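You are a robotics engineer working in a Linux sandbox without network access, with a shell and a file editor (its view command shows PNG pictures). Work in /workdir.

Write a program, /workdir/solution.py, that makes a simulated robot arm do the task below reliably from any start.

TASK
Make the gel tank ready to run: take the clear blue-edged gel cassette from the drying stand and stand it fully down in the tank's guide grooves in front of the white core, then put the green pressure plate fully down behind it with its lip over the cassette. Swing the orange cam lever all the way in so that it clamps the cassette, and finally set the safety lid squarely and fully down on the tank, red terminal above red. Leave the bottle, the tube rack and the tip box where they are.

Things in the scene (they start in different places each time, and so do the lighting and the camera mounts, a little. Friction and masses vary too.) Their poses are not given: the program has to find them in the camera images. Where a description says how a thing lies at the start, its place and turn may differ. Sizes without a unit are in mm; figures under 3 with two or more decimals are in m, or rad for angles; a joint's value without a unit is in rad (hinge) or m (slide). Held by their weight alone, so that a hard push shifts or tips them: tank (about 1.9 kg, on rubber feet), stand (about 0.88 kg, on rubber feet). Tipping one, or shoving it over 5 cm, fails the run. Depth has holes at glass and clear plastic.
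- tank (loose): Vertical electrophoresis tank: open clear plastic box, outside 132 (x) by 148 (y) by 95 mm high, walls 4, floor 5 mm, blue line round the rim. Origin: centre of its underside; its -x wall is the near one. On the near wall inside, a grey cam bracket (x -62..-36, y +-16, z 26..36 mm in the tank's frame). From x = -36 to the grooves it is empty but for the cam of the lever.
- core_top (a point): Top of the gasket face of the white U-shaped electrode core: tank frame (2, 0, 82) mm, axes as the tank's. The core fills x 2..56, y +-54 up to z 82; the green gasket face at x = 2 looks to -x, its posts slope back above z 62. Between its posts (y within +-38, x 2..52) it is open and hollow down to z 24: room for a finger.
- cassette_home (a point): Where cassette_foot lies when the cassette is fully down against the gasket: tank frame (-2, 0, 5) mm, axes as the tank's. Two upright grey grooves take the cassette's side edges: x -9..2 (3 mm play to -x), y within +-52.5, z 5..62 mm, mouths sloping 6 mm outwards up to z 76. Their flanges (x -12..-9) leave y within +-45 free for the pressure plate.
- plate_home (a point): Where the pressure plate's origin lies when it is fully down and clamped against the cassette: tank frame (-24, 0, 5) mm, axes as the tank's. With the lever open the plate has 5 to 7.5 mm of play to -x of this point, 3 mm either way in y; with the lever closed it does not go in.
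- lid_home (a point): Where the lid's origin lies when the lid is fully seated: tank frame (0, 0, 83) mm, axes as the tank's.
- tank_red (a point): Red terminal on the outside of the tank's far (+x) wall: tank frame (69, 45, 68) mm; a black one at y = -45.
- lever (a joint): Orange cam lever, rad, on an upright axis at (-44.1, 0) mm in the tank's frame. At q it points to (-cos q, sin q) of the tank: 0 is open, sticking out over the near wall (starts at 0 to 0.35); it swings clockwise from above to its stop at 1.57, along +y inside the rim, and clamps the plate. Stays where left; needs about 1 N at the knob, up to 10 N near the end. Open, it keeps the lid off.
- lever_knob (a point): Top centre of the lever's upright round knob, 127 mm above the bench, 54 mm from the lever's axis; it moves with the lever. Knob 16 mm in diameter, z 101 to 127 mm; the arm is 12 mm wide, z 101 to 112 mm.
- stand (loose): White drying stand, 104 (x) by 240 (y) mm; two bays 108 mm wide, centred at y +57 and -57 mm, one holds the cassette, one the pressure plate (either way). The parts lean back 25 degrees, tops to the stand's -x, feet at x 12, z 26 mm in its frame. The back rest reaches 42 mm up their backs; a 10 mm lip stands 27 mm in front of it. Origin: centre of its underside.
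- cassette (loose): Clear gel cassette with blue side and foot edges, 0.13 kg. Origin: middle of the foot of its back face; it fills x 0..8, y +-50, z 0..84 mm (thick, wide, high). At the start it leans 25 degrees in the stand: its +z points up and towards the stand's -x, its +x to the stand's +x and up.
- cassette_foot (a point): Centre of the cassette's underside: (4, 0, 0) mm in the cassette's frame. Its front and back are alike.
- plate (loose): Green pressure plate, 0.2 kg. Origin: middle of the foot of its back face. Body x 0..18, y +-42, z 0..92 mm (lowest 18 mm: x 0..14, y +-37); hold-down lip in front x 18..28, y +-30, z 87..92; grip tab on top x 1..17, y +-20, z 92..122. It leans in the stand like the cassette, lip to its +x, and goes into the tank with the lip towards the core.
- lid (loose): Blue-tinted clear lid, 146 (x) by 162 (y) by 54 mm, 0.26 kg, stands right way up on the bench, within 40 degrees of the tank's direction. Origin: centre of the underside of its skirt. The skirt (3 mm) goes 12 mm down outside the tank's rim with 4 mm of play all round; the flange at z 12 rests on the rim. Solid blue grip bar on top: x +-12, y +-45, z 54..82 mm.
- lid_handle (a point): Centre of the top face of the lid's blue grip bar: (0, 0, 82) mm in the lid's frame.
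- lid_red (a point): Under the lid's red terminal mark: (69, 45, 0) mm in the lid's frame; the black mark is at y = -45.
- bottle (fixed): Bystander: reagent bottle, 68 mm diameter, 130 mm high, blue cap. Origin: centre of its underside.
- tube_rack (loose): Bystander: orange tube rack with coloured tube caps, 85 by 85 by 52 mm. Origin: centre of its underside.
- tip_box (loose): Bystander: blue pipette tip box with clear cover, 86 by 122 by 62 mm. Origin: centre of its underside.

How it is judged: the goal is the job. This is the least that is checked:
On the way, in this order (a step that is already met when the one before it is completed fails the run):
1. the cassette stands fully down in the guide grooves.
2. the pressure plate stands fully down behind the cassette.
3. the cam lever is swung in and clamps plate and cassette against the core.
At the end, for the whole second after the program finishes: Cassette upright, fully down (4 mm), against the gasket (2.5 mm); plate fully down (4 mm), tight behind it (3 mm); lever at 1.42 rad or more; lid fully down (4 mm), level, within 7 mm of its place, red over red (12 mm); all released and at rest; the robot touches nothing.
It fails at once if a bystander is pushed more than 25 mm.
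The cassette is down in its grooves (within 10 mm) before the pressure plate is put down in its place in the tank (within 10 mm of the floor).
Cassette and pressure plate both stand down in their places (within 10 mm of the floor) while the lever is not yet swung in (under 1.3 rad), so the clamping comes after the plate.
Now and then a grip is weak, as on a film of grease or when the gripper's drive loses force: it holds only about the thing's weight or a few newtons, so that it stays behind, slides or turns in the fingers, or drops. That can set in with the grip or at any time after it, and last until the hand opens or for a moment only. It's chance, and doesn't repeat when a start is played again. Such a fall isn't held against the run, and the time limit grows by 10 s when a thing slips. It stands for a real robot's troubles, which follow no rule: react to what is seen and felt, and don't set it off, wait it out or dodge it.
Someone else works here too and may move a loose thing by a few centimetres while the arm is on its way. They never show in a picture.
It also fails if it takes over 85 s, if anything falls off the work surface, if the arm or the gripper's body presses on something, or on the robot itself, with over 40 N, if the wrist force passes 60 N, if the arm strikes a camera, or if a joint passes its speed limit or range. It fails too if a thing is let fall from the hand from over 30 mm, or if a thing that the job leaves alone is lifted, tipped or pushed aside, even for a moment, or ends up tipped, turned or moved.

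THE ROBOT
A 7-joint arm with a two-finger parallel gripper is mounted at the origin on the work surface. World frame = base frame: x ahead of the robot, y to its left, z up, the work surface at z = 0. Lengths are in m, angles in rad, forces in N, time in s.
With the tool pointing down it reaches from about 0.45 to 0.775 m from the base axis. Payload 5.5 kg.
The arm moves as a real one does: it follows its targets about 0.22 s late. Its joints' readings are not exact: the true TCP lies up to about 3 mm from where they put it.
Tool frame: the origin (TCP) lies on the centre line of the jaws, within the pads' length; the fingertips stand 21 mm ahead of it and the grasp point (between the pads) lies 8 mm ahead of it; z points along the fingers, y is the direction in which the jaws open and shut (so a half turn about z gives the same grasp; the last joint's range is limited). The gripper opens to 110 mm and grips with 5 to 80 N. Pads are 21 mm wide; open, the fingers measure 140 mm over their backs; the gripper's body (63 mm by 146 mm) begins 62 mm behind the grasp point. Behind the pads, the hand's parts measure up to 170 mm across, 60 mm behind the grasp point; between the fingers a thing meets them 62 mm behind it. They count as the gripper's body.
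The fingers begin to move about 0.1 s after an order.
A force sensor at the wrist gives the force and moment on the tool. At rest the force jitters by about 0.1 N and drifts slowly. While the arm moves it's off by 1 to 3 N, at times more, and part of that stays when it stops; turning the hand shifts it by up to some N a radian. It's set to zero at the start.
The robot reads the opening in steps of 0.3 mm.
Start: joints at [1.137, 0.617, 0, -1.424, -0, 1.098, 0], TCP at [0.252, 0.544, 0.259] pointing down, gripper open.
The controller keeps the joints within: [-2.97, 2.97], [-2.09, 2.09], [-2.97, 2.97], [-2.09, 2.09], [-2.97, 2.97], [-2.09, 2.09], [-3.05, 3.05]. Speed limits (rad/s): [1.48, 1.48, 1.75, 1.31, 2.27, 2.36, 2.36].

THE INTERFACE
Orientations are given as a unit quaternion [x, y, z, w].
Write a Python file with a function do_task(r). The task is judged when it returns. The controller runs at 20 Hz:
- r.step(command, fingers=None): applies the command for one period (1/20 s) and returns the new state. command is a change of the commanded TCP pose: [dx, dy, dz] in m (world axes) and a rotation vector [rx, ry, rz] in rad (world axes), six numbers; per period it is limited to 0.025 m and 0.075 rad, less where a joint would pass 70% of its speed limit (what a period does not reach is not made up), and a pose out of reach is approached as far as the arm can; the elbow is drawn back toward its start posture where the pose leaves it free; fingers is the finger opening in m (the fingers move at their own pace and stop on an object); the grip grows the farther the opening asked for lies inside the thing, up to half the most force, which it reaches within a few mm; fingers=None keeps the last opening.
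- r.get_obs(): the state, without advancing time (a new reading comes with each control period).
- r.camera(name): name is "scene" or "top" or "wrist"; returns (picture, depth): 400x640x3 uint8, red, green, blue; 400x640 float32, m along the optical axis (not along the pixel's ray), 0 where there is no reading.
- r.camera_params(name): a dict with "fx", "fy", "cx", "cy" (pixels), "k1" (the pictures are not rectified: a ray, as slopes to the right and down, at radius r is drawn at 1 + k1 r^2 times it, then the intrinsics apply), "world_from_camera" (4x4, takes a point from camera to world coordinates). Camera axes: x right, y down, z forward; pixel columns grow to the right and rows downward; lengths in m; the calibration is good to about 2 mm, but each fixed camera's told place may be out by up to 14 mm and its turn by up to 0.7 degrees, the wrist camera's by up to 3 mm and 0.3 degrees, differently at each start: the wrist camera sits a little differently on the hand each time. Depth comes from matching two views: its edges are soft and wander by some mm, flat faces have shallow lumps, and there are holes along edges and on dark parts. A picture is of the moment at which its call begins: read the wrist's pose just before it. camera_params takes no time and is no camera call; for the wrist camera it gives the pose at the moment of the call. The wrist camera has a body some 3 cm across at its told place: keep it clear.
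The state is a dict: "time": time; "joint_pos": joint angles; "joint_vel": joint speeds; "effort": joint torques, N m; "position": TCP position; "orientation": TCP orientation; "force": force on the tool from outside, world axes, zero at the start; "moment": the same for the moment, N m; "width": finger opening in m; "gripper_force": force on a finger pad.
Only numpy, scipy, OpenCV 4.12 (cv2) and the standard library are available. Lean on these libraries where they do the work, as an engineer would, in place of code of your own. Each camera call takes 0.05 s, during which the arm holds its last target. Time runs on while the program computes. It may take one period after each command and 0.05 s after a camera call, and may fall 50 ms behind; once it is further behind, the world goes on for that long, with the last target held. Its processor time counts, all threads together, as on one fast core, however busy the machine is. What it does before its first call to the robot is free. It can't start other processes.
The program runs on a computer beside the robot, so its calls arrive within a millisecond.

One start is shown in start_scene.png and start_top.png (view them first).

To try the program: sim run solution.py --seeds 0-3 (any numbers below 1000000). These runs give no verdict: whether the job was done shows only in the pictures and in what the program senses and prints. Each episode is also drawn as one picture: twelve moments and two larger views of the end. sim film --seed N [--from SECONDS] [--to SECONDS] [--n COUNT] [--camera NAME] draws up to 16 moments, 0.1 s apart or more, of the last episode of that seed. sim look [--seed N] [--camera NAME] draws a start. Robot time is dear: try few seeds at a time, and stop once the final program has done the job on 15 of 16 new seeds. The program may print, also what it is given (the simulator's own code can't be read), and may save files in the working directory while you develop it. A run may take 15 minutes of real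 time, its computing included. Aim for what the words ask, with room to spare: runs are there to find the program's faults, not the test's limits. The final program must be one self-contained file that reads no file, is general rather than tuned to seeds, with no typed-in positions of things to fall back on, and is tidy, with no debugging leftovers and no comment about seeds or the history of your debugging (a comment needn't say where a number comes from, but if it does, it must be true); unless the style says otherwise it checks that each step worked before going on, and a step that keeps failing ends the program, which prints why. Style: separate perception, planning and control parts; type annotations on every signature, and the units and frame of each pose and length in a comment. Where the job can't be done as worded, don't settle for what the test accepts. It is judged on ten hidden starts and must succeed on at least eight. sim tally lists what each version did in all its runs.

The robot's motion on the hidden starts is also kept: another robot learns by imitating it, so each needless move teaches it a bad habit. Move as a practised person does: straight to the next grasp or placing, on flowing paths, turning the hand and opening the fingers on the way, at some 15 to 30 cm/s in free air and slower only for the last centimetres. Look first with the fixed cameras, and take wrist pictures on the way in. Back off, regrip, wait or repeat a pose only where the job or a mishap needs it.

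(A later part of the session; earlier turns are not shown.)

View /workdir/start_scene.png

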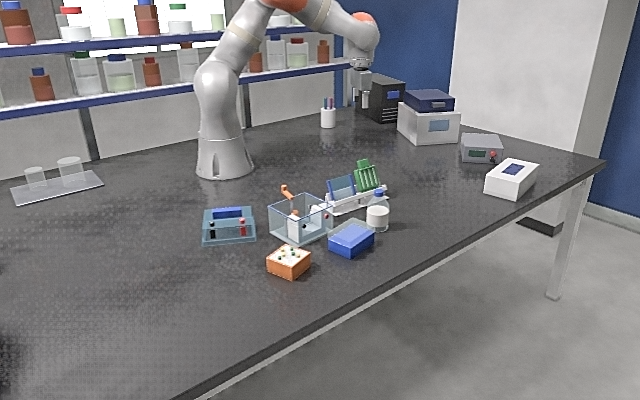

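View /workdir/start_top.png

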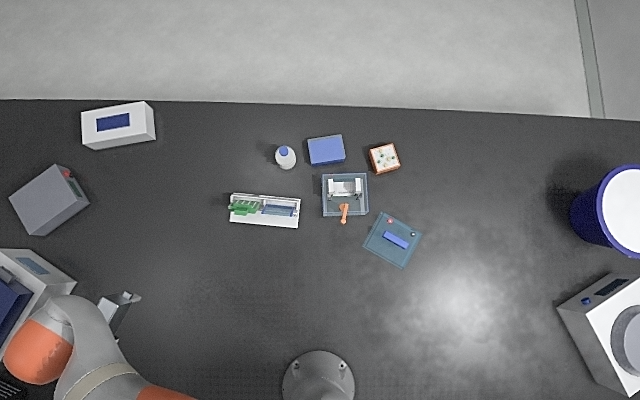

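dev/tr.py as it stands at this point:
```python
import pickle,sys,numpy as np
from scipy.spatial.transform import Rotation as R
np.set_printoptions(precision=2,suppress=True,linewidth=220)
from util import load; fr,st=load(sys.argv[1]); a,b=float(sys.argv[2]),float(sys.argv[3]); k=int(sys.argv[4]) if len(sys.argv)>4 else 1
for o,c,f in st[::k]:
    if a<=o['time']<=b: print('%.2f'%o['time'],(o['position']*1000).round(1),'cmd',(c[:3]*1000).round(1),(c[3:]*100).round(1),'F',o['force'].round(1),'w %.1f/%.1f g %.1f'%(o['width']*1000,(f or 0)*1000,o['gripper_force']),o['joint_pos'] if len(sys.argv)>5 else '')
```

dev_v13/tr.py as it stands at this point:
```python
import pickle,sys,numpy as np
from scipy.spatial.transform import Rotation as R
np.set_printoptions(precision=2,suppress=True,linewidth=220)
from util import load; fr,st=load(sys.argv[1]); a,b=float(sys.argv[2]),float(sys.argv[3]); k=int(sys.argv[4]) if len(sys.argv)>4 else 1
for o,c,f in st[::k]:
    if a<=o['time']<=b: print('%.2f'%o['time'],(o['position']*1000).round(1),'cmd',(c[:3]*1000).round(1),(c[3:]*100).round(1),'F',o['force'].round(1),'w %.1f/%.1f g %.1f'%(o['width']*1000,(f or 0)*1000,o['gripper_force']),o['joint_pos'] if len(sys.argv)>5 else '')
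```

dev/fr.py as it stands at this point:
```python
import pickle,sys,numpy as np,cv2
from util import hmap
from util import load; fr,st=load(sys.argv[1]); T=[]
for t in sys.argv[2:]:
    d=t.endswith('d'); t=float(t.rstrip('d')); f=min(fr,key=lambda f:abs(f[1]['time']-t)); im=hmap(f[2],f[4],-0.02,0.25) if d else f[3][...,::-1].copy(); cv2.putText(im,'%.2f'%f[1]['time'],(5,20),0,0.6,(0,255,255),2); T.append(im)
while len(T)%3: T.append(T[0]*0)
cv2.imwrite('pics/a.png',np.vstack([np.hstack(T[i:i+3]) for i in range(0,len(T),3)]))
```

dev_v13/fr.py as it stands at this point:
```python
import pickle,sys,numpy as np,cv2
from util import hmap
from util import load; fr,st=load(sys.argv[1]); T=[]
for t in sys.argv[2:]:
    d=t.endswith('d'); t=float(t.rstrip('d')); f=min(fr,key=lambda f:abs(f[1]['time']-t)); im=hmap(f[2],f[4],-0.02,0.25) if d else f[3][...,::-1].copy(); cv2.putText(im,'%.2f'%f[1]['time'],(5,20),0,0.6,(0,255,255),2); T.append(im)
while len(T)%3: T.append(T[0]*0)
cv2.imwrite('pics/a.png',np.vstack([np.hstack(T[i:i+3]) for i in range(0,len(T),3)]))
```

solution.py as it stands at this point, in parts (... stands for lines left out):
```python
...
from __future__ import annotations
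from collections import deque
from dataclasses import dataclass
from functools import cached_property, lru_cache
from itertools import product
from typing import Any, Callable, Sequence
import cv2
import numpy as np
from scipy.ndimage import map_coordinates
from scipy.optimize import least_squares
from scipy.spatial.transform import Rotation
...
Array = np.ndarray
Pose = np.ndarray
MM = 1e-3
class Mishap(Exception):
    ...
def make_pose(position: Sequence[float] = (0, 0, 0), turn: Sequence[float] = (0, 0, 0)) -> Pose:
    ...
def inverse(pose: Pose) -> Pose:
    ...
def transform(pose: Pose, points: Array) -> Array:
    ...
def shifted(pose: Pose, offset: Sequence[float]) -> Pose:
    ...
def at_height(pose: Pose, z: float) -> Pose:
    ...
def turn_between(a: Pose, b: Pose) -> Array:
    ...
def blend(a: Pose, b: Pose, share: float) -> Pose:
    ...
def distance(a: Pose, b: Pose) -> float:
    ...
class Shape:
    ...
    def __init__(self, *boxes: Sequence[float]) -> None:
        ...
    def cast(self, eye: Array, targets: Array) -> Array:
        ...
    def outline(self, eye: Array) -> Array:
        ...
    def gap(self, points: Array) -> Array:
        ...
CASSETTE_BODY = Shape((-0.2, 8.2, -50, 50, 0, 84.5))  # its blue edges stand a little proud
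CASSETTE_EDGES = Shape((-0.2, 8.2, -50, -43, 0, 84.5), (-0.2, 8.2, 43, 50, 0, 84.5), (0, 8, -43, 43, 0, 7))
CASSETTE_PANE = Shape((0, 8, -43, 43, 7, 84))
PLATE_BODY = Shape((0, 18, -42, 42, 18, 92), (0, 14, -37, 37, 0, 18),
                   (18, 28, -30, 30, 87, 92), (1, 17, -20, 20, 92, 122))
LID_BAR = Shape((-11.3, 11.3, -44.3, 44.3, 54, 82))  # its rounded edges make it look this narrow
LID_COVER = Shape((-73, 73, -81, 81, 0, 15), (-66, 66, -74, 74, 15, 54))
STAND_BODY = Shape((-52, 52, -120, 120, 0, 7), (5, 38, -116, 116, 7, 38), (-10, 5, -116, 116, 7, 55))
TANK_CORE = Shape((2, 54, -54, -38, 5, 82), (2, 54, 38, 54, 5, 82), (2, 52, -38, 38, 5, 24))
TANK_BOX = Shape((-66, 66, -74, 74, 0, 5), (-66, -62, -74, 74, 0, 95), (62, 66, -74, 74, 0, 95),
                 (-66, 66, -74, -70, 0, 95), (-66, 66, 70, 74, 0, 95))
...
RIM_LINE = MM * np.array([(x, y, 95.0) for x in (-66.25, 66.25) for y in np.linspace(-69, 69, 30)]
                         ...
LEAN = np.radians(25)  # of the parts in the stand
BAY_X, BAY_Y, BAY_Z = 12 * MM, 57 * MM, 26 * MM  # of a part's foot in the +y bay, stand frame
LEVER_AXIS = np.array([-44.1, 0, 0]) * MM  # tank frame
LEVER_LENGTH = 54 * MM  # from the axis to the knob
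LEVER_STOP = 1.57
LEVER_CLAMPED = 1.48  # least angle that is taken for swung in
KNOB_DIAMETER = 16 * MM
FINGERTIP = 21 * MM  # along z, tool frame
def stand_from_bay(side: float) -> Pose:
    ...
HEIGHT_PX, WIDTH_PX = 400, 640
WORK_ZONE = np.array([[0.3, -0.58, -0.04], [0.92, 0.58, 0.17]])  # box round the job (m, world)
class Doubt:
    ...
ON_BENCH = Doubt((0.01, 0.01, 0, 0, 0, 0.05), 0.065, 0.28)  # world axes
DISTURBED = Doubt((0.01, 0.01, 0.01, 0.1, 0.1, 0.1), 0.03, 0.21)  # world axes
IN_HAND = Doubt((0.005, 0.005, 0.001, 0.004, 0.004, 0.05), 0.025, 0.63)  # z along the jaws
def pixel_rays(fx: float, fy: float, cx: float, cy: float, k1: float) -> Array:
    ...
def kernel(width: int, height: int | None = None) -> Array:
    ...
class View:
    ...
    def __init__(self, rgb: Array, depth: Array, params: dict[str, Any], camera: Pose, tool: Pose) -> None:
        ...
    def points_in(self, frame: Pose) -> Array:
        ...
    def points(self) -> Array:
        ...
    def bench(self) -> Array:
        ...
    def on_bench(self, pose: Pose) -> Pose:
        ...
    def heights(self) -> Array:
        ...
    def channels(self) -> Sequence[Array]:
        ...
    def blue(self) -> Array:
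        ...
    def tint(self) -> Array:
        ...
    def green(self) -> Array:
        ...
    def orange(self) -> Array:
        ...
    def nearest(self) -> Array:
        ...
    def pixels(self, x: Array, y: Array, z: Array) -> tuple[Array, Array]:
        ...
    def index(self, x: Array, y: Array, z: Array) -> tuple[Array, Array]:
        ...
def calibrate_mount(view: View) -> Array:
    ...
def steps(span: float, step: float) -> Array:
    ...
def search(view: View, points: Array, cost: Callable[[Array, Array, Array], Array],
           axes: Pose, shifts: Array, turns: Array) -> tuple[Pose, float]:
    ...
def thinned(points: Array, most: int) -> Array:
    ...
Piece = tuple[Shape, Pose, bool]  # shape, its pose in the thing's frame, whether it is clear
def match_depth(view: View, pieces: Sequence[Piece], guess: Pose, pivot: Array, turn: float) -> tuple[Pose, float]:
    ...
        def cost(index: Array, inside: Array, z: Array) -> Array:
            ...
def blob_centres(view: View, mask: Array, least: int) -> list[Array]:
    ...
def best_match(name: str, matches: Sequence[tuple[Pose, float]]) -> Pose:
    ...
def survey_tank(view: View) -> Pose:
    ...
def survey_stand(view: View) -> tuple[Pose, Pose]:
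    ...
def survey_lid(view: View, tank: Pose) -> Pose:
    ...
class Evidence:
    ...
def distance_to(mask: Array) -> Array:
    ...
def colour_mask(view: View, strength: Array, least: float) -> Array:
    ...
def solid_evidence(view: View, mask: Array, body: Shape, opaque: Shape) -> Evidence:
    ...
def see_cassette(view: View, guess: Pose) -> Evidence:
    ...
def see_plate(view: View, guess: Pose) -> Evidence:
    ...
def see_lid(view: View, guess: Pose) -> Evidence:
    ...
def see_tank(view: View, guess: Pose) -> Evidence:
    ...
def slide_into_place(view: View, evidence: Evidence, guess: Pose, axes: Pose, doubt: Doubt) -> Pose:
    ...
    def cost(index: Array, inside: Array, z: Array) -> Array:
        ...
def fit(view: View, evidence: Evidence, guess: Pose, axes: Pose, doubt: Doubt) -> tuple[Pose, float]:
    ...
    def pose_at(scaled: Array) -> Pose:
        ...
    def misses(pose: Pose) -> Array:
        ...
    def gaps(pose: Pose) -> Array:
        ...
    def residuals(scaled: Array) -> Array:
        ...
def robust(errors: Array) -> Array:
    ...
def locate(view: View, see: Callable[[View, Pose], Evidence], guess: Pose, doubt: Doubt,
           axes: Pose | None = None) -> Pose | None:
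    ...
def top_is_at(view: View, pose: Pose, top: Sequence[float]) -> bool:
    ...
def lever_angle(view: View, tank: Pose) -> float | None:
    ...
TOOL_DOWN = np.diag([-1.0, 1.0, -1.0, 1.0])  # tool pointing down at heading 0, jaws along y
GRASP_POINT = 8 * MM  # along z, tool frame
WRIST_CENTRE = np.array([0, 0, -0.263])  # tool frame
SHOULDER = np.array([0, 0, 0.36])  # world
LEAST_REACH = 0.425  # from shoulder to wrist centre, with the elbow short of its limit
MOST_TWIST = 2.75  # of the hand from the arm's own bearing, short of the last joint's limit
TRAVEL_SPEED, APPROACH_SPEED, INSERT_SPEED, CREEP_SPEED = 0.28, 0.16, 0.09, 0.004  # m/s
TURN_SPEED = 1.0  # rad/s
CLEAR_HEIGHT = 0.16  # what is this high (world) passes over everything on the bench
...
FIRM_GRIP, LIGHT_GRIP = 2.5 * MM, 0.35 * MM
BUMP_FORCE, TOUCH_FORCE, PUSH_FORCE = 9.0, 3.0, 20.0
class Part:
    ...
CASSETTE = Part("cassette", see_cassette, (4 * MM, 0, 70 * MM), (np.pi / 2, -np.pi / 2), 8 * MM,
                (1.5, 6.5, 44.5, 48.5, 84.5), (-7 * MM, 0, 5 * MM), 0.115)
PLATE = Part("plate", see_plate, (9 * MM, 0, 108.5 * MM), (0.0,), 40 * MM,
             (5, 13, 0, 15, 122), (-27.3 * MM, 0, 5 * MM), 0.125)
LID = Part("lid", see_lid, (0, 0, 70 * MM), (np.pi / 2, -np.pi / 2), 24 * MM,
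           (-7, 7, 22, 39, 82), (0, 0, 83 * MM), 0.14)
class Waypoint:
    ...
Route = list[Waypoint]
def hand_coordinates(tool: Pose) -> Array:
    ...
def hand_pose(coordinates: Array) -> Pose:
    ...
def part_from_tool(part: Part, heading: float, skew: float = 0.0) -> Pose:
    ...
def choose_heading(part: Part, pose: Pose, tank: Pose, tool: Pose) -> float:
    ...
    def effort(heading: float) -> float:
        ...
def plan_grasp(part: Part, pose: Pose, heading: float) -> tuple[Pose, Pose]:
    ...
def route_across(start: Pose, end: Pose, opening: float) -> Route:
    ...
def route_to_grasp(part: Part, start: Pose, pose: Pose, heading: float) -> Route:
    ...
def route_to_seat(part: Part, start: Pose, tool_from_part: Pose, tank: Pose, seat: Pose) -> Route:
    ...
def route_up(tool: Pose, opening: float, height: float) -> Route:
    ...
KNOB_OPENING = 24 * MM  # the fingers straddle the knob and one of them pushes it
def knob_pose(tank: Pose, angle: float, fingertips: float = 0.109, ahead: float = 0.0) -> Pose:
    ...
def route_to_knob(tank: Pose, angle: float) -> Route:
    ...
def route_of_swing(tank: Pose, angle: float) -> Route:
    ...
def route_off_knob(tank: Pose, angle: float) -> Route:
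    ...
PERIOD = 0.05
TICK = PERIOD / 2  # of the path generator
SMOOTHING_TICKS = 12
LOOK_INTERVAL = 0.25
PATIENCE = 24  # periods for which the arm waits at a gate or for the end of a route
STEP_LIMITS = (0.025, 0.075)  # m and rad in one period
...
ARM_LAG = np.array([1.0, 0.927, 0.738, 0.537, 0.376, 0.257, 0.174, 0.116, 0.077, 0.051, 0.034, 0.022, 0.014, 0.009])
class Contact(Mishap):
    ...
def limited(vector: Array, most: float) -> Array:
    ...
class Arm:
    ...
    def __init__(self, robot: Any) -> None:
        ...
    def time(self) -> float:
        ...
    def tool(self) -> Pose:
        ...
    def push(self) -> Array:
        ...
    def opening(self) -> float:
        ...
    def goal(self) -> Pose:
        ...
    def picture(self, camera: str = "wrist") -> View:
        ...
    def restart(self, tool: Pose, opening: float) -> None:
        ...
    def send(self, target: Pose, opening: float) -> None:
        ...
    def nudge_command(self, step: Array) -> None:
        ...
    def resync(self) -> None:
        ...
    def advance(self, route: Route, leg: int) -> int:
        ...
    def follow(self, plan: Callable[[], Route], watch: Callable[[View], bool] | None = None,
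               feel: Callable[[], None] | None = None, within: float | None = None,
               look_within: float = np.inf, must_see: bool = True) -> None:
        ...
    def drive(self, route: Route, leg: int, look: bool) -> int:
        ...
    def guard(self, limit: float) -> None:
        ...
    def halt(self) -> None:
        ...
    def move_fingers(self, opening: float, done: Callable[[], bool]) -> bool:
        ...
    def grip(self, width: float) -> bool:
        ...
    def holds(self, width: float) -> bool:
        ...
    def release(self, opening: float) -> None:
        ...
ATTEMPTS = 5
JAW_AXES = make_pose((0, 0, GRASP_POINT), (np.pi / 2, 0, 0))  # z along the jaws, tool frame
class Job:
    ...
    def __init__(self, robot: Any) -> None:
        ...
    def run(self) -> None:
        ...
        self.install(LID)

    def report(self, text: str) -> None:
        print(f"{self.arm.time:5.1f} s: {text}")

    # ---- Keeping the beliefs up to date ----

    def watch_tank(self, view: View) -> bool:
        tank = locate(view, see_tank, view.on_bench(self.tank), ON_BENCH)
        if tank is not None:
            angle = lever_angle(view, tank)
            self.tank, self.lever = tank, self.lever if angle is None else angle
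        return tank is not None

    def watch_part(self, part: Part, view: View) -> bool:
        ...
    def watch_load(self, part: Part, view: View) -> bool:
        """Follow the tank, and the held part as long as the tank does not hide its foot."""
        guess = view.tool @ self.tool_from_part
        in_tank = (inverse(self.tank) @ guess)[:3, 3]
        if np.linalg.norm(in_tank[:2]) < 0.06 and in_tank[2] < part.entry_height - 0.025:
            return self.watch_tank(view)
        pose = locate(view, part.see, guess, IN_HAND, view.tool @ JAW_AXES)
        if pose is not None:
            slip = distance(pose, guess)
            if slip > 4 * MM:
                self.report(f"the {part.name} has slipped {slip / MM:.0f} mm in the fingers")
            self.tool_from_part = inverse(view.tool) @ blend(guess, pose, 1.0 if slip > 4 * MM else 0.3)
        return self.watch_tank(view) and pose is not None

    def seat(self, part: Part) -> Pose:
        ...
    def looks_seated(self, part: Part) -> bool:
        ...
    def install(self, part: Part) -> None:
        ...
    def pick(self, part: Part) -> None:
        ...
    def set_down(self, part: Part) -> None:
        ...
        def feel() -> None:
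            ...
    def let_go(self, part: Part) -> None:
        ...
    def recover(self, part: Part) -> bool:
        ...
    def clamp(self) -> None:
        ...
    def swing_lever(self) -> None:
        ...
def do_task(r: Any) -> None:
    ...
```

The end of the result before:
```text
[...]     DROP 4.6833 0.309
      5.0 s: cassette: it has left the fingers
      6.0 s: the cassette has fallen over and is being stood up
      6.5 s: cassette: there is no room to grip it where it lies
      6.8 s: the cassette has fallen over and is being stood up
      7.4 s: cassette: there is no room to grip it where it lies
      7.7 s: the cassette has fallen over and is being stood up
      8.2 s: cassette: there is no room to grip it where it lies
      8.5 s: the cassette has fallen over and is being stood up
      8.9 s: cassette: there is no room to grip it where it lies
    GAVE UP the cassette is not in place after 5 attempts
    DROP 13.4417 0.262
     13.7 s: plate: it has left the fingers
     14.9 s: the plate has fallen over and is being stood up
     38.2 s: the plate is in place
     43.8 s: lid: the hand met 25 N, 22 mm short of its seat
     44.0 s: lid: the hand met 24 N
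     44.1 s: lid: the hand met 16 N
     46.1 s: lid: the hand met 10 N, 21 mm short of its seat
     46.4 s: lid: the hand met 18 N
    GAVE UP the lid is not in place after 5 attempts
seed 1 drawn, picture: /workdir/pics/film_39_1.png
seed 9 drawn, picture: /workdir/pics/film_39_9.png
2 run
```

```bash
cd /workdir; grep -v "watch_tank" data/log_978b.txt | sed -n '/DROP/,/GAVE/p' | cut -c1-200; python3 dev/tr.py 978b 12.8 14.1; grep -v "watch_tank" data/log_7618.txt | sed -n '/DROP/,/plate is in/p' | cut -c1-180; python3 dev/fr.py 978b 8.9 9.2 9.2d 12 13 16.8; cp pics/a.png pics/b.png;  python3 dev/fr.py 7618 5.8 5.8d 14.6 14.6d 18 24
```

View /workdir/pics/b.png

View /workdir/pics/a.png

View /workdir/pics/film_39_9.png

```text
DROP 7.1833 0.465
  7.4 s: cassette: it has left the fingers
# 7.93 looks_seated False [0.0, 0.0]
# 8.03 watch_part False cassette [ 544.7 -449.    22.6   -1.6  -25.    -7.2] [0.0, 0.0]
# 9.57 seek  [581.9 -61.   -3.4 -87.6 -60.3 -82.1] [0.0, 0.0, 1.0, 1.0, 1.0, 1.0, 0.64, 0.64, 0.7, 0.41]
  9.6 s: the cassette has fallen over and is being stood up
# 10.03 watch_part True cassette [582.  -61.1  -3.7 -89.5 -61.7 -81.1] [1.0]
# 10.28 watch_part True cassette [582.7 -60.5  -3.7 -86.2 -58.6 -83.7] [0.81, 0.81]
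# 10.53 watch_part True cassette [583.  -61.2  -3.7 -85.9 -57.9 -84.3] [0.7, 0.68]
# 10.78 watch_part True cassette [583.2 -62.3  -3.8 -84.8 -58.2 -84.7] [0.7, 0.69]
# 11.03 watch_part True cassette [583.7 -62.4  -3.6 -84.6 -58.5 -84.3] [0.63, 0.63]
# 11.28 watch_part False cassette [583.7 -62.4  -3.6 -84.6 -58.5 -84.3] [0.48, 0.49]
# 11.53 watch_part False cassette [583.7 -62.4  -3.6 -84.6 -58.5 -84.3] [0.48, 0.48]
# 11.78 watch_part False cassette [583.7 -62.4  -3.6 -84.6 -58.5 -84.3] [0.48, 0.53]
# 12.03 watch_part False cassette [583.7 -62.4  -3.6 -84.6 -58.5 -84.3] [0.32, 0.55]
# 12.28 watch_part False cassette [583.7 -62.4  -3.6 -84.6 -58.5 -84.3] [0.7, 0.54]
# 12.53 watch_part False cassette [583.7 -62.4  -3.6 -84.6 -58.5 -84.3] [0.68, 0.72]
# 12.78 watch_part True cassette [ 597.1  -50.2  -21.4  -74.3  -82.2 -100.4] [0.96]
# 13.03 watch_part False cassette [ 597.1  -50.2  -21.4  -74.3  -82.2 -100.4] [0.0, 0.0]
 13.3 s: cassette: the hand met 18 N
 13.5 s: cassette: the hand met 18 N
 13.7 s: cassette: the hand met 21 N
 13.9 s: cassette: the hand met 25 N
GAVE UP the cassette is not in place after 5 attempts
12.82 [609.    4.8  64.6] cmd [-0.   0.5  3.5] [-0.5 -1.3  0. ] F [ 0.2  0.2 -0.5] w 109.9/110.0 g 0.0 
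12.88 [608.9   4.8  63. ] cmd [ 0.1  0.7 -0.6] [-0.7 -1.8  0.1] F [ 0.5  0.  -1.1] w 109.9/110.0 g 0.0 
12.93 [608.9   5.   62.3] cmd [ 0.2  1.  -0.9] [-1.  -2.5  0.1] F [ 0.8 -0.4  0.1] w 109.9/110.0 g 0.0 
12.97 [609.1   5.1  61.9] cmd [ 0.4  2.1 -1.9] [-2.1 -5.3  0.3] F [ 1.  -0.7  0.3] w 109.9/110.0 g 0.0 
13.07 [609.4   6.5  60.5] cmd [ 0.5  2.7 -2.4] [-2.8 -6.8  0.4] F [-0.1  0.6  0.1] w 109.9/110.0 g 0.0 
13.12 [609.6   7.3  59.7] cmd [ 0.3  1.9 -1.7] [-1.9 -4.7  0.2] F [0.8 0.  0.9] w 109.9/110.0 g 0.0 
13.18 [610.1   8.2  58.6] cmd [ 0.3  1.9 -1.7] [-2.  -4.7  0.2] F [  0.3 -13.5  11.9] w 109.9/110.0 g 6.9 
13.22 [610.6   8.7  57.3] cmd [-1.  -7.6  5.6] [ 2.8  6.9 -0.5] F [  0.3 -18.5  18.4] w 109.9/110.0 g 8.6 
13.28 [610.6   9.6  56.4] cmd [ 0.5  0.5 -1.3] [ 2.7  7.  -0.6] F [ -0.  -13.5  16.1] w 109.9/110.0 g 7.7 
13.32 [610.6   9.9  56.3] cmd [0. 0. 0.] [ 0.1  0.2 -0. ] F [  0.8 -14.2  16.6] w 109.9/110.0 g 7.8 
13.38 [610.7   9.8  56.3] cmd [0. 0. 1.] [-0. -0.  0.] F [  0.2 -11.9  13.3] w 109.9/110.0 g 6.1 
13.43 [610.7   9.7  56.3] cmd [ 0.   1.2 -1.8] [-1.8 -4.1  0.2] F [-0.2 -9.5  5.5] w 109.9/110.0 g 4.6 
13.47 [610.7   9.7  56.3] cmd [-0.  -0.1 -0.2] [ 0.1  0.3 -0.1] F [-1.2 -9.6  8.3] w 109.9/110.0 g 4.4 
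13.53 [610.8   9.7  56.1] cmd [0. 0. 0.] [-0.  0. -0.] F [ -0.7 -12.2  12.5] w 109.9/110.0 g 5.9 
13.57 [610.9   9.7  56. ] cmd [0. 0. 1.] [-0.  0. -0.] F [ -0.4 -14.3  15.8] w 109.9/110.0 g 7.0 
13.62 [611.    9.7  56. ] cmd [ 0.1 -0.2 -0.7] [-0.1 -0.1 -0. ] F [  0.4 -15.6  16.9] w 109.9/110.0 g 7.8 
13.68 [611.1   9.7  56.1] cmd [ 0.1  0.  -0. ] [-0.2 -0.4  0. ] F [  0.1 -16.6  18.8] w 109.9/110.0 g 8.1 
13.72 [611.2   9.7  56.1] cmd [0. 0. 0.] [ 0. -0. -0.] F [  0.7 -16.5  17.5] w 109.9/110.0 g 8.3 
13.78 [611.2   9.7  56. ] cmd [-0. -0.  1.] [-0. -0.  0.] F [  0.6 -16.9  19. ] w 109.9/110.0 g 8.5 
13.82 [611.3   9.7  56. ] cmd [ 0.2 -0.1 -0.9] [-0.1 -0.3  0. ] F [  0.9 -17.   17.4] w 109.9/110.0 g 8.6 
13.88 [611.3   9.7  56.1] cmd [ 0. -0.  0.] [-0.1 -0.2  0. ] F [  0.5 -17.3  19.4] w 109.9/110.0 g 8.5 
13.93 [611.4   9.6  56.1] cmd [-1.  -3.1  4.8] [ 0.2 -0.1 -1.2] F [  0.3 -16.9  19. ] w 109.9/108.5 g 8.6 
13.97 [611.3   9.4  56.4] cmd [ 1.1  3.1 -4.7] [-0.2  0.   1.2] F [  2.8 -13.9  11.4] w 109.9/102.6 g 7.2 
14.03 [611.1   9.3  56.7] cmd [ 0.  -0.3  0.3] [-0.1 -0.2 -0.1] F [ -0.5 -10.6   5.7] w 108.8/102.6 g 5.1 
14.07 [610.8   9.8  56.5] cmd [0. 0. 0.] [-0.  0.  0.] F [-0.3  0.3  0.1] w 105.0/110.0 g 0.2 
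DROP 4.6833 0.309
# 4.83 watch_load False [   1.5    3.5   76.8  126.5 -127.1   -2. ] [ 27.1 290.7 158.2  -0.2  -1.2   5.6] 0.0 [0.0, 0.0]
  5.0 s: cassette: it has left the fingers
# 5.43 looks_seated False [0.0, 0.0]
# 5.48 watch_part False cassette [563.1 409.5  23.4   3.7 -24.8  16.6] [0.0, 0.0]
# 6.03 seek  [615.2  76.2  -2.7  66.7 -70.6  67.1] [0.0, 0.0, 1.0, 1.0, 1.0, 1.0, 0.17, 0.17, 0.16, 0.16, 0.0, 0.0, 0.83, 0.83]
  6.0 s: the cassette has fallen over and is being stood up
  6.5 s: cassette: there is no room to grip it where it lies
# 6.65 looks_seated False [0.0, 0.0]
# 6.70 watch_part True cassette [614.7  76.3  -2.5  67.7 -70.8  67.1] [1.0]
# 6.80 seek  [615.1  76.1  -2.5  67.3 -70.8  67.3] [0.0, 0.0, 1.0, 1.0, 1.0, 1.0, 0.45, 0.44, 0.27, 0.18, 0.33, 0.33, 0.0, 0.0]
  6.8 s: the cassette has fallen over and is being stood up
  7.4 s: cassette: there is no room to grip it where it lies
# 7.58 looks_seated False [0.0, 0.0]
# 7.62 watch_part True cassette [614.8  76.1  -2.5  67.2 -70.8  67.2] [1.0]
# 7.72 seek  [615.3  76.3  -2.5  66.8 -71.1  66.7] [0.0, 0.0, 1.0, 1.0, 1.0, 1.0, 0.33, 0.33, 0.19, 0.17, 0.0, 0.0, 0.0, 0.66]
  7.7 s: the cassette has fallen over and is being stood up
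  8.2 s: cassette: there is no room to grip it where it lies
# 8.34 looks_seated False [0.0, 0.0]
# 8.39 watch_part True cassette [615.   76.2  -2.6  66.9 -70.9  67.1] [1.0]
# 8.49 seek  [615.1  76.2  -2.9  67.1 -70.8  67. ] [0.0, 0.0, 1.0, 1.0, 1.0, 1.0, 0.36, 0.11, 0.36, 0.14, 0.0, 0.3, 0.0, 0.3]
  8.5 s: the cassette has fallen over and is being stood up
  8.9 s: cassette: there is no room to grip it where it lies
GAVE UP the cassette is not in place after 5 attempts
# 8.99 watch_part True plate [598.5 300.7  23.7   4.  -24.8  18. ] [1.0]
# 9.24 watch_part True plate [598.3 300.8  23.7   4.  -24.8  17.9] [1.0]
# 9.49 watch_part True plate [598.6 300.6  23.6   4.  -24.8  17.9] [1.0]
# 9.74 watch_part True plate [598.7 300.7  23.5   4.1 -24.8  18.3] [1.0]
# 9.99 watch_part True plate [598.3 300.4  23.4   4.  -24.8  18.1] [1.0]
# 10.24 watch_part True plate [598.4 300.2  23.4   3.9 -24.8  17.7] [1.0]
# 10.49 watch_part True plate [598.2 300.4  23.4   4.  -24.8  18. ] [1.0]
# 10.74 watch_part True plate [598.4 300.2  23.3   3.9 -24.8  17.4] [1.0]
# 10.99 watch_part True plate [598.3 300.1  23.3   3.9 -24.8  17.6] [0.96]
# 11.24 watch_part True plate [598.1 299.8  23.2   3.8 -24.8  17.3] [0.88, 0.88]
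# 11.49 watch_part True plate [598.4 300.2  23.3   3.9 -24.8  17.6] [0.99]
# 11.94 pick None [ 0.67  0.71 -0.21 -1.77  0.16  0.25  0.08] [-1.18 -0.66  2.31] [0.99]
# 12.04 watch_load False [   9.1   -0.1  116.5   -0.  -179.8   -0. ] [114.7 375.6  23.3   2.  -24.8   9.6] 40.0 [0.0, 0.0]
# 12.29 watch_load False [   9.2   -0.1  116.5   -0.  -179.6   -0. ] [114.4 375.6  28.5   2.  -24.6   9.7] 40.0 [0.0, 0.0]
# 12.54 watch_load False [   9.2   -0.1  116.5   -0.1 -179.6    0. ] [112.8 375.5  56.    1.9 -23.5   9.7] 40.0 [0.0, 0.0]
# 12.79 watch_load False [   9.2   -0.2  116.5   -0.1 -179.5   -0. ] [102.1 373.7  90.    1.3 -17.4   9.8] 40.0 [0.0, 0.0]
# 13.04 watch_load False [   9.6   -0.3  116.4   -0.2 -179.3   -0.1] [ 82.5 360.2 125.8   0.4  -8.3   9.6] 40.0 [0.0, 0.0]
# 13.29 watch_load False [   9.7   -0.3  116.4   -0.2 -179.2   -0.2] [ 62.1 309.  149.6  -0.1  -2.8   8.4] 40.0 [0.0, 0.0]
DROP 13.4417 0.262
# 13.54 watch_load True [   9.6   -0.4  116.5   -0.2 -179.3   -0.2] [ 63.  248.2 152.   -0.1  -1.4   6.2] 40.0 [0.9]
 13.7 s: plate: it has left the fingers
# 14.24 looks_seated False [1.0]
# 14.29 watch_part False plate [598.4 300.2  23.3   3.9 -24.8  17.6] [0.0, 0.57]
# 14.89 seek  [479.2 121.9  -2.5 -49.2 -79.9 -49.9] [1.0, 1.0, 0.97, 0.51, 0.42]
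 14.9 s: the plate has fallen over and is being stood up
# 15.22 watch_part True plate [479.4 122.3  -2.8 -49.  -79.4 -49.6] [1.0]
# 15.47 watch_part True plate [479.3 122.1  -2.1 -49.7 -80.2 -49.3] [1.0]
# 15.72 watch_part True plate [479.4 122.   -1.9 -49.3 -80.6 -49.4] [1.0]
# 15.97 watch_part True plate [479.5 121.3  -2.1 -49.5 -79.7 -49.6] [1.0]
# 16.23 watch_part True plate [479.2 121.5  -1.5 -50.3 -79.6 -49.9] [1.0]
# 16.48 watch_part True plate [479.6 121.9  -1.2 -50.2 -79.9 -49.5] [0.98]
# 16.73 watch_part True plate [480.6 122.4  -0.8 -49.9 -80.2 -49.3] [0.93]
# 16.98 watch_part True plate [480.2 122.7  -0.6 -50.1 -80.2 -49.2] [0.99]
# 17.23 watch_part True plate [480.  122.4  -0.6 -50.4 -79.9 -49.2] [0.97]
# 17.48 watch_part True plate [480.3 122.8  -0.7 -50.1 -80.  -49.3] [0.98]
# 17.73 watch_part True plate [480.2 123.   -0.6 -50.4 -80.  -49.1] [0.99]
# 17.98 watch_part True plate [480.1 123.2  -1.1 -50.2 -79.8 -49.3] [0.96]
# 18.23 watch_part True plate [480.2 123.6  -1.  -50.  -79.8 -49.2] [0.98]
# 18.48 watch_part True plate [480.1 123.5  -1.1 -50.2 -79.8 -49.2] [0.99]
# 18.73 watch_part True plate [480.2 123.6  -1.  -50.2 -79.9 -49.1] [1.0]
# 18.98 watch_part True plate [480.1 123.7  -1.1 -50.1 -79.9 -49.3] [0.96]
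# 19.23 watch_part True plate [480.1 123.8  -1.4 -49.9 -79.7 -49.3] [0.91]
# 20.77 pick_by_sides None [-93.3  -0.3  70.9  -0.1 115.    0.1] [525.4 162.5   0.    0.    0.  107.2] [ 0.99  0.94 -0.36 -1.79 -0.23  0.59  2.06] [0.91]
# 20.88 watch_load True [-93.3  -0.3  70.9  -0.1 115.    0.2] [-12.4 221.7  -5.1 -56.1 -76.8 -55.5] 40.0 [0.81, 0.83]
# 21.12 watch_load True [-93.3  -0.3  71.   -0.1 115.    0.2] [-12.6 221.7   0.3 -56.1 -76.8 -55.5] 40.0 [0.81, 0.81]
# 21.38 watch_load True [-93.3  -0.4  71.1  -0.1 115.1   0.2] [-12.4 221.2  31.5 -56.8 -77.3 -55.1] 40.0 [0.9, 0.91]
# 21.62 watch_load True [-93.3  -0.4  71.2  -0.1 115.1   0.2] [-12.6 218.4  98.9 -62.5 -81.9 -50.9] 40.0 [0.91]
# 21.88 watch_load True [-93.2  -0.4  71.3  -0.1 115.2   0.3] [-13.2 218.2 189.7 -72.  -89.5 -43.5] 40.0 [0.94]
# 22.12 watch_load True [-93.2  -0.4  71.3  -0.2 115.2   0.2] [-11.9 224.5 277.1 -80.7 -96.5 -34.2] 40.0 [0.92]
# 22.38 watch_load True [-93.2  -0.4  71.3  -0.2 115.2   0.2] [  3.7 230.9 311.8 -82.  -96.3 -21.5] 40.0 [0.95]
# 22.62 watch_load True [-93.2  -0.4  71.4  -0.2 115.3   0.2] [ 28.2 234.7 309.6 -78.2 -91.4  -7.4] 40.0 [0.96]
# 22.88 watch_load True [-93.1  -0.4  71.5  -0.2 115.3   0.2] [ 51.4 239.3 297.1 -72.9 -85.    6.4] 40.0 [0.93]
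# 23.12 watch_load True [-93.2  -0.3  71.5  -0.2 115.3   0.2] [ 70.4 244.8 280.2 -66.9 -78.   19.5] 40.0 [0.92]
# 23.38 watch_load True [-93.2  -0.3  71.6  -0.3 115.3   0.2] [ 84.3 250.7 260.6 -60.3 -70.3  31.8] 40.0 [0.94]
# 23.62 watch_load True [-93.3  -0.3  71.7  -0.3 115.4   0.2] [ 92.6 256.4 239.9 -53.3 -62.1  43.4] 40.0 [0.92]
# 23.88 watch_load True [-93.4  -0.3  71.7  -0.3 115.3   0.1] [ 95.2 261.3 219.1 -45.8 -53.5  54.3] 40.0 [0.92]
# 24.12 watch_load True [-93.5  -0.4  71.8  -0.3 115.3   0.1] [ 92.4 264.7 199.7 -37.9 -44.2  64.4] 40.0 [0.94]
# 24.38 watch_load True [-93.5  -0.3  71.8  -0.3 115.4   0. ] [ 84.6 266.1 182.8 -29.7 -34.5  73.8] 40.0 [0.98]
# 24.62 watch_load True [-93.5  -0.3  71.8  -0.3 115.4  -0. ] [ 72.8 265.2 169.4 -21.2 -24.4  82.4] 40.0 [0.9, 0.82]
# 24.88 watch_load True [-93.5  -0.3  71.8  -0.3 115.4  -0.1] [ 58.4 261.8 160.3 -12.2 -13.9  90.1] 40.0 [0.94]
# 25.12 watch_load True [-93.5  -0.2  71.8  -0.3 115.4  -0.1] [ 44.4 256.5 152.1  -4.1  -4.3  96.2] 40.0 [0.88, 0.87]
# 25.38 watch_load True [-93.5  -0.2  71.9  -0.3 115.4  -0.2] [ 38.7 253.9 125.8  -0.8  -0.3  98.5] 40.0 [0.92]
# 25.62 watch_load True [-93.5  -0.2  71.9  -0.4 115.4  -0.2] [ 37.8 253.6  88.   -0.2   0.3  98.8] 40.0 [0.93]
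# 25.88 watch_load True [-93.5  -0.1  71.9  -0.4 115.4  -0.3] [ 37.6 253.5  50.2  -0.1   0.4  98.9] 40.0 [0.87, 0.82]
# 28.48 let_go None [ 37.6 253.5  -5.   -0.1   0.2  99. ] [525.2 162.4  -1.3  -0.1   0.2 107.2] []
# 28.52 watch_part True plate [523.7 163.2  -1.    0.6   0.7 107.6] [1.0]
# 28.52 seek  [523.7 163.2  -1.    0.6   0.7 107.6] [1.0]
# 28.77 watch_part True plate [523.7 163.6  -1.3   0.8   0.2 107.5] [1.0]
# 29.02 watch_part True plate [524.9 163.3  -1.3  -0.7   0.3 108. ] [1.0]
# 29.27 watch_part True plate [524.7 163.5  -2.1  -0.4   0.2 107.8] [1.0]
# 29.52 watch_part True plate [524.3 164.2  -2.5   0.2  -0.2 107.4] [0.98]
# 29.77 watch_part True plate [524.3 164.1  -2.7   0.1  -0.2 107.8] [0.97]
# 30.02 watch_part True plate [524.3 164.5  -2.8   0.2  -0.5 107.5] [0.98]
# 30.27 watch_part True plate [523.7 164.6  -3.1   0.9  -0.5 107.5] [0.96]
# 30.52 watch_part True plate [524.3 164.   -3.    0.   -0.3 107.3] [0.95]
# 30.77 watch_part True plate [524.2 164.3  -3.    0.2  -0.5 107.4] [0.94]
# 31.27 pick None [ 0.31  0.73  0.01 -1.68 -0.01  0.73 -1.55] [-0.76 -0.04  3.69] [0.94]
# 31.38 watch_load False [  9.    0.1 116.6  -0.  180.   -0.1] [ 37.2 255.5  -6.5   0.   -0.4  99.3] 39.9 [0.0, 0.0]
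# 31.62 watch_load False [   9.1    0.1  116.7    0.  -180.     0.1] [ 37.  255.5  -1.1   0.   -0.4  99.2] 39.9 [0.0, 0.0]
# 31.88 watch_load False [   9.3    0.2  116.6    0.1 -179.8    0.1] [ 37.2 255.3  28.4  -0.1  -0.2  99.2] 39.9 [0.0, 0.0]
# 32.12 watch_load False [   9.4    0.2  116.6    0.1 -179.7    0.1] [ 37.8 254.9  82.8  -0.3  -0.   99.2] 39.9 [0.0, 0.0]
# 32.38 watch_load False [   9.5    0.2  116.6    0.1 -179.6    0.1] [ 36.7 246.6 136.4  -0.6   0.2  96.3] 39.9 [0.0, 0.0]
# 32.62 watch_load False [   9.5    0.3  116.6    0.1 -179.6    0.1] [ 31.7 217.7 153.7  -0.6   0.2  85.6] 39.9 [0.0, 0.0]
# 32.88 watch_load False [   9.6    0.3  116.7    0.2 -179.6    0.1] [ 25.8 181.4 156.1  -0.6   0.2  71.7] 39.9 [0.0, 0.0]
# 33.12 watch_load False [   9.7    0.3  116.8    0.3 -179.6    0.1] [ 19.7 144.5 156.3  -0.6   0.2  57.4] 39.9 [0.0, 0.0]
# 33.38 watch_load True [   9.8    0.4  116.7    0.3 -179.5    0.1] [ 14.5 109.5 156.9  -0.5   0.2  43. ] 39.9 [0.74, 0.74]
# 33.62 watch_load True [  10.     0.4  116.7    0.3 -179.4    0.1] [  9.3  73.1 157.1  -0.4   0.3  28.9] 39.9 [1.0]
# 33.88 watch_load True [  10.3    0.3  116.5    0.4 -179.2    0. ] [  4.6  36.4 157.2  -0.3   0.5  14.6] 39.9 [1.0]
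# 34.12 watch_load True [  10.5    0.2  116.6    0.4 -179.1   -0. ] [  1.2   8.3 148.   -0.2   0.5   3.6] 39.9 [1.0]
# 34.38 watch_load True [  10.6    0.1  116.5    0.4 -178.9   -0.1] [  0.    0.4 121.8  -0.2   0.4   0.2] 27.0 [1.0]
# 34.62 watch_load True [  10.8   -0.   116.5    0.4 -178.8   -0.2] [-0.  -0.8 97.2 -0.2  0.4 -0.2] 14.0 [1.0]
# 34.88 watch_load True [  10.8   -0.   116.5    0.4 -178.8   -0.2] [20.   7.  74.4 -0.2  0.4 -0.2] 14.1 [0.99]
# 35.12 watch_load True [  10.8   -0.   116.5    0.4 -178.8   -0.2] [19.3  7.1 62.5 -0.2  0.4 -0.2] 24.0 [1.0]
# 35.38 watch_load True [  10.8   -0.   116.5    0.4 -178.8   -0.2] [12.8  4.9 82.4 -0.1  0.3 -0.2] 40.0 [1.0]
# 35.62 watch_load True [  11.6   -0.2  116.5    0.4 -178.5   -0.2] [  2.8   1.4 105.2  -0.2   0.5  -0.1] 35.9 [0.97]
# 35.88 watch_load True [  12.1   -0.3  116.5    0.5 -178.2   -0.3] [-1.1 -0.1 97.5 -0.2  0.8 -0. ] 12.7 [1.0]
# 36.12 watch_load True [  12.1   -0.3  116.5    0.5 -178.2   -0.3] [-1.3 -0.4 77.2 -0.2  0.7 -0.1] 12.7 [1.0]
# 36.38 watch_load True [  12.1   -0.3  116.5    0.5 -178.2   -0.3] [-1.  -0.6 55.  -0.2  0.6 -0. ] 12.7 [1.0]
# 38.17 let_go None [-0.1  0.1 -0.1 -0.1  0.1 -0. ] [ 503.2 -104.4    2.6   -0.1    0.1    8.2] []
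# 38.23 looks_seated True [1.0]
 38.2 s: the plate is in place
```

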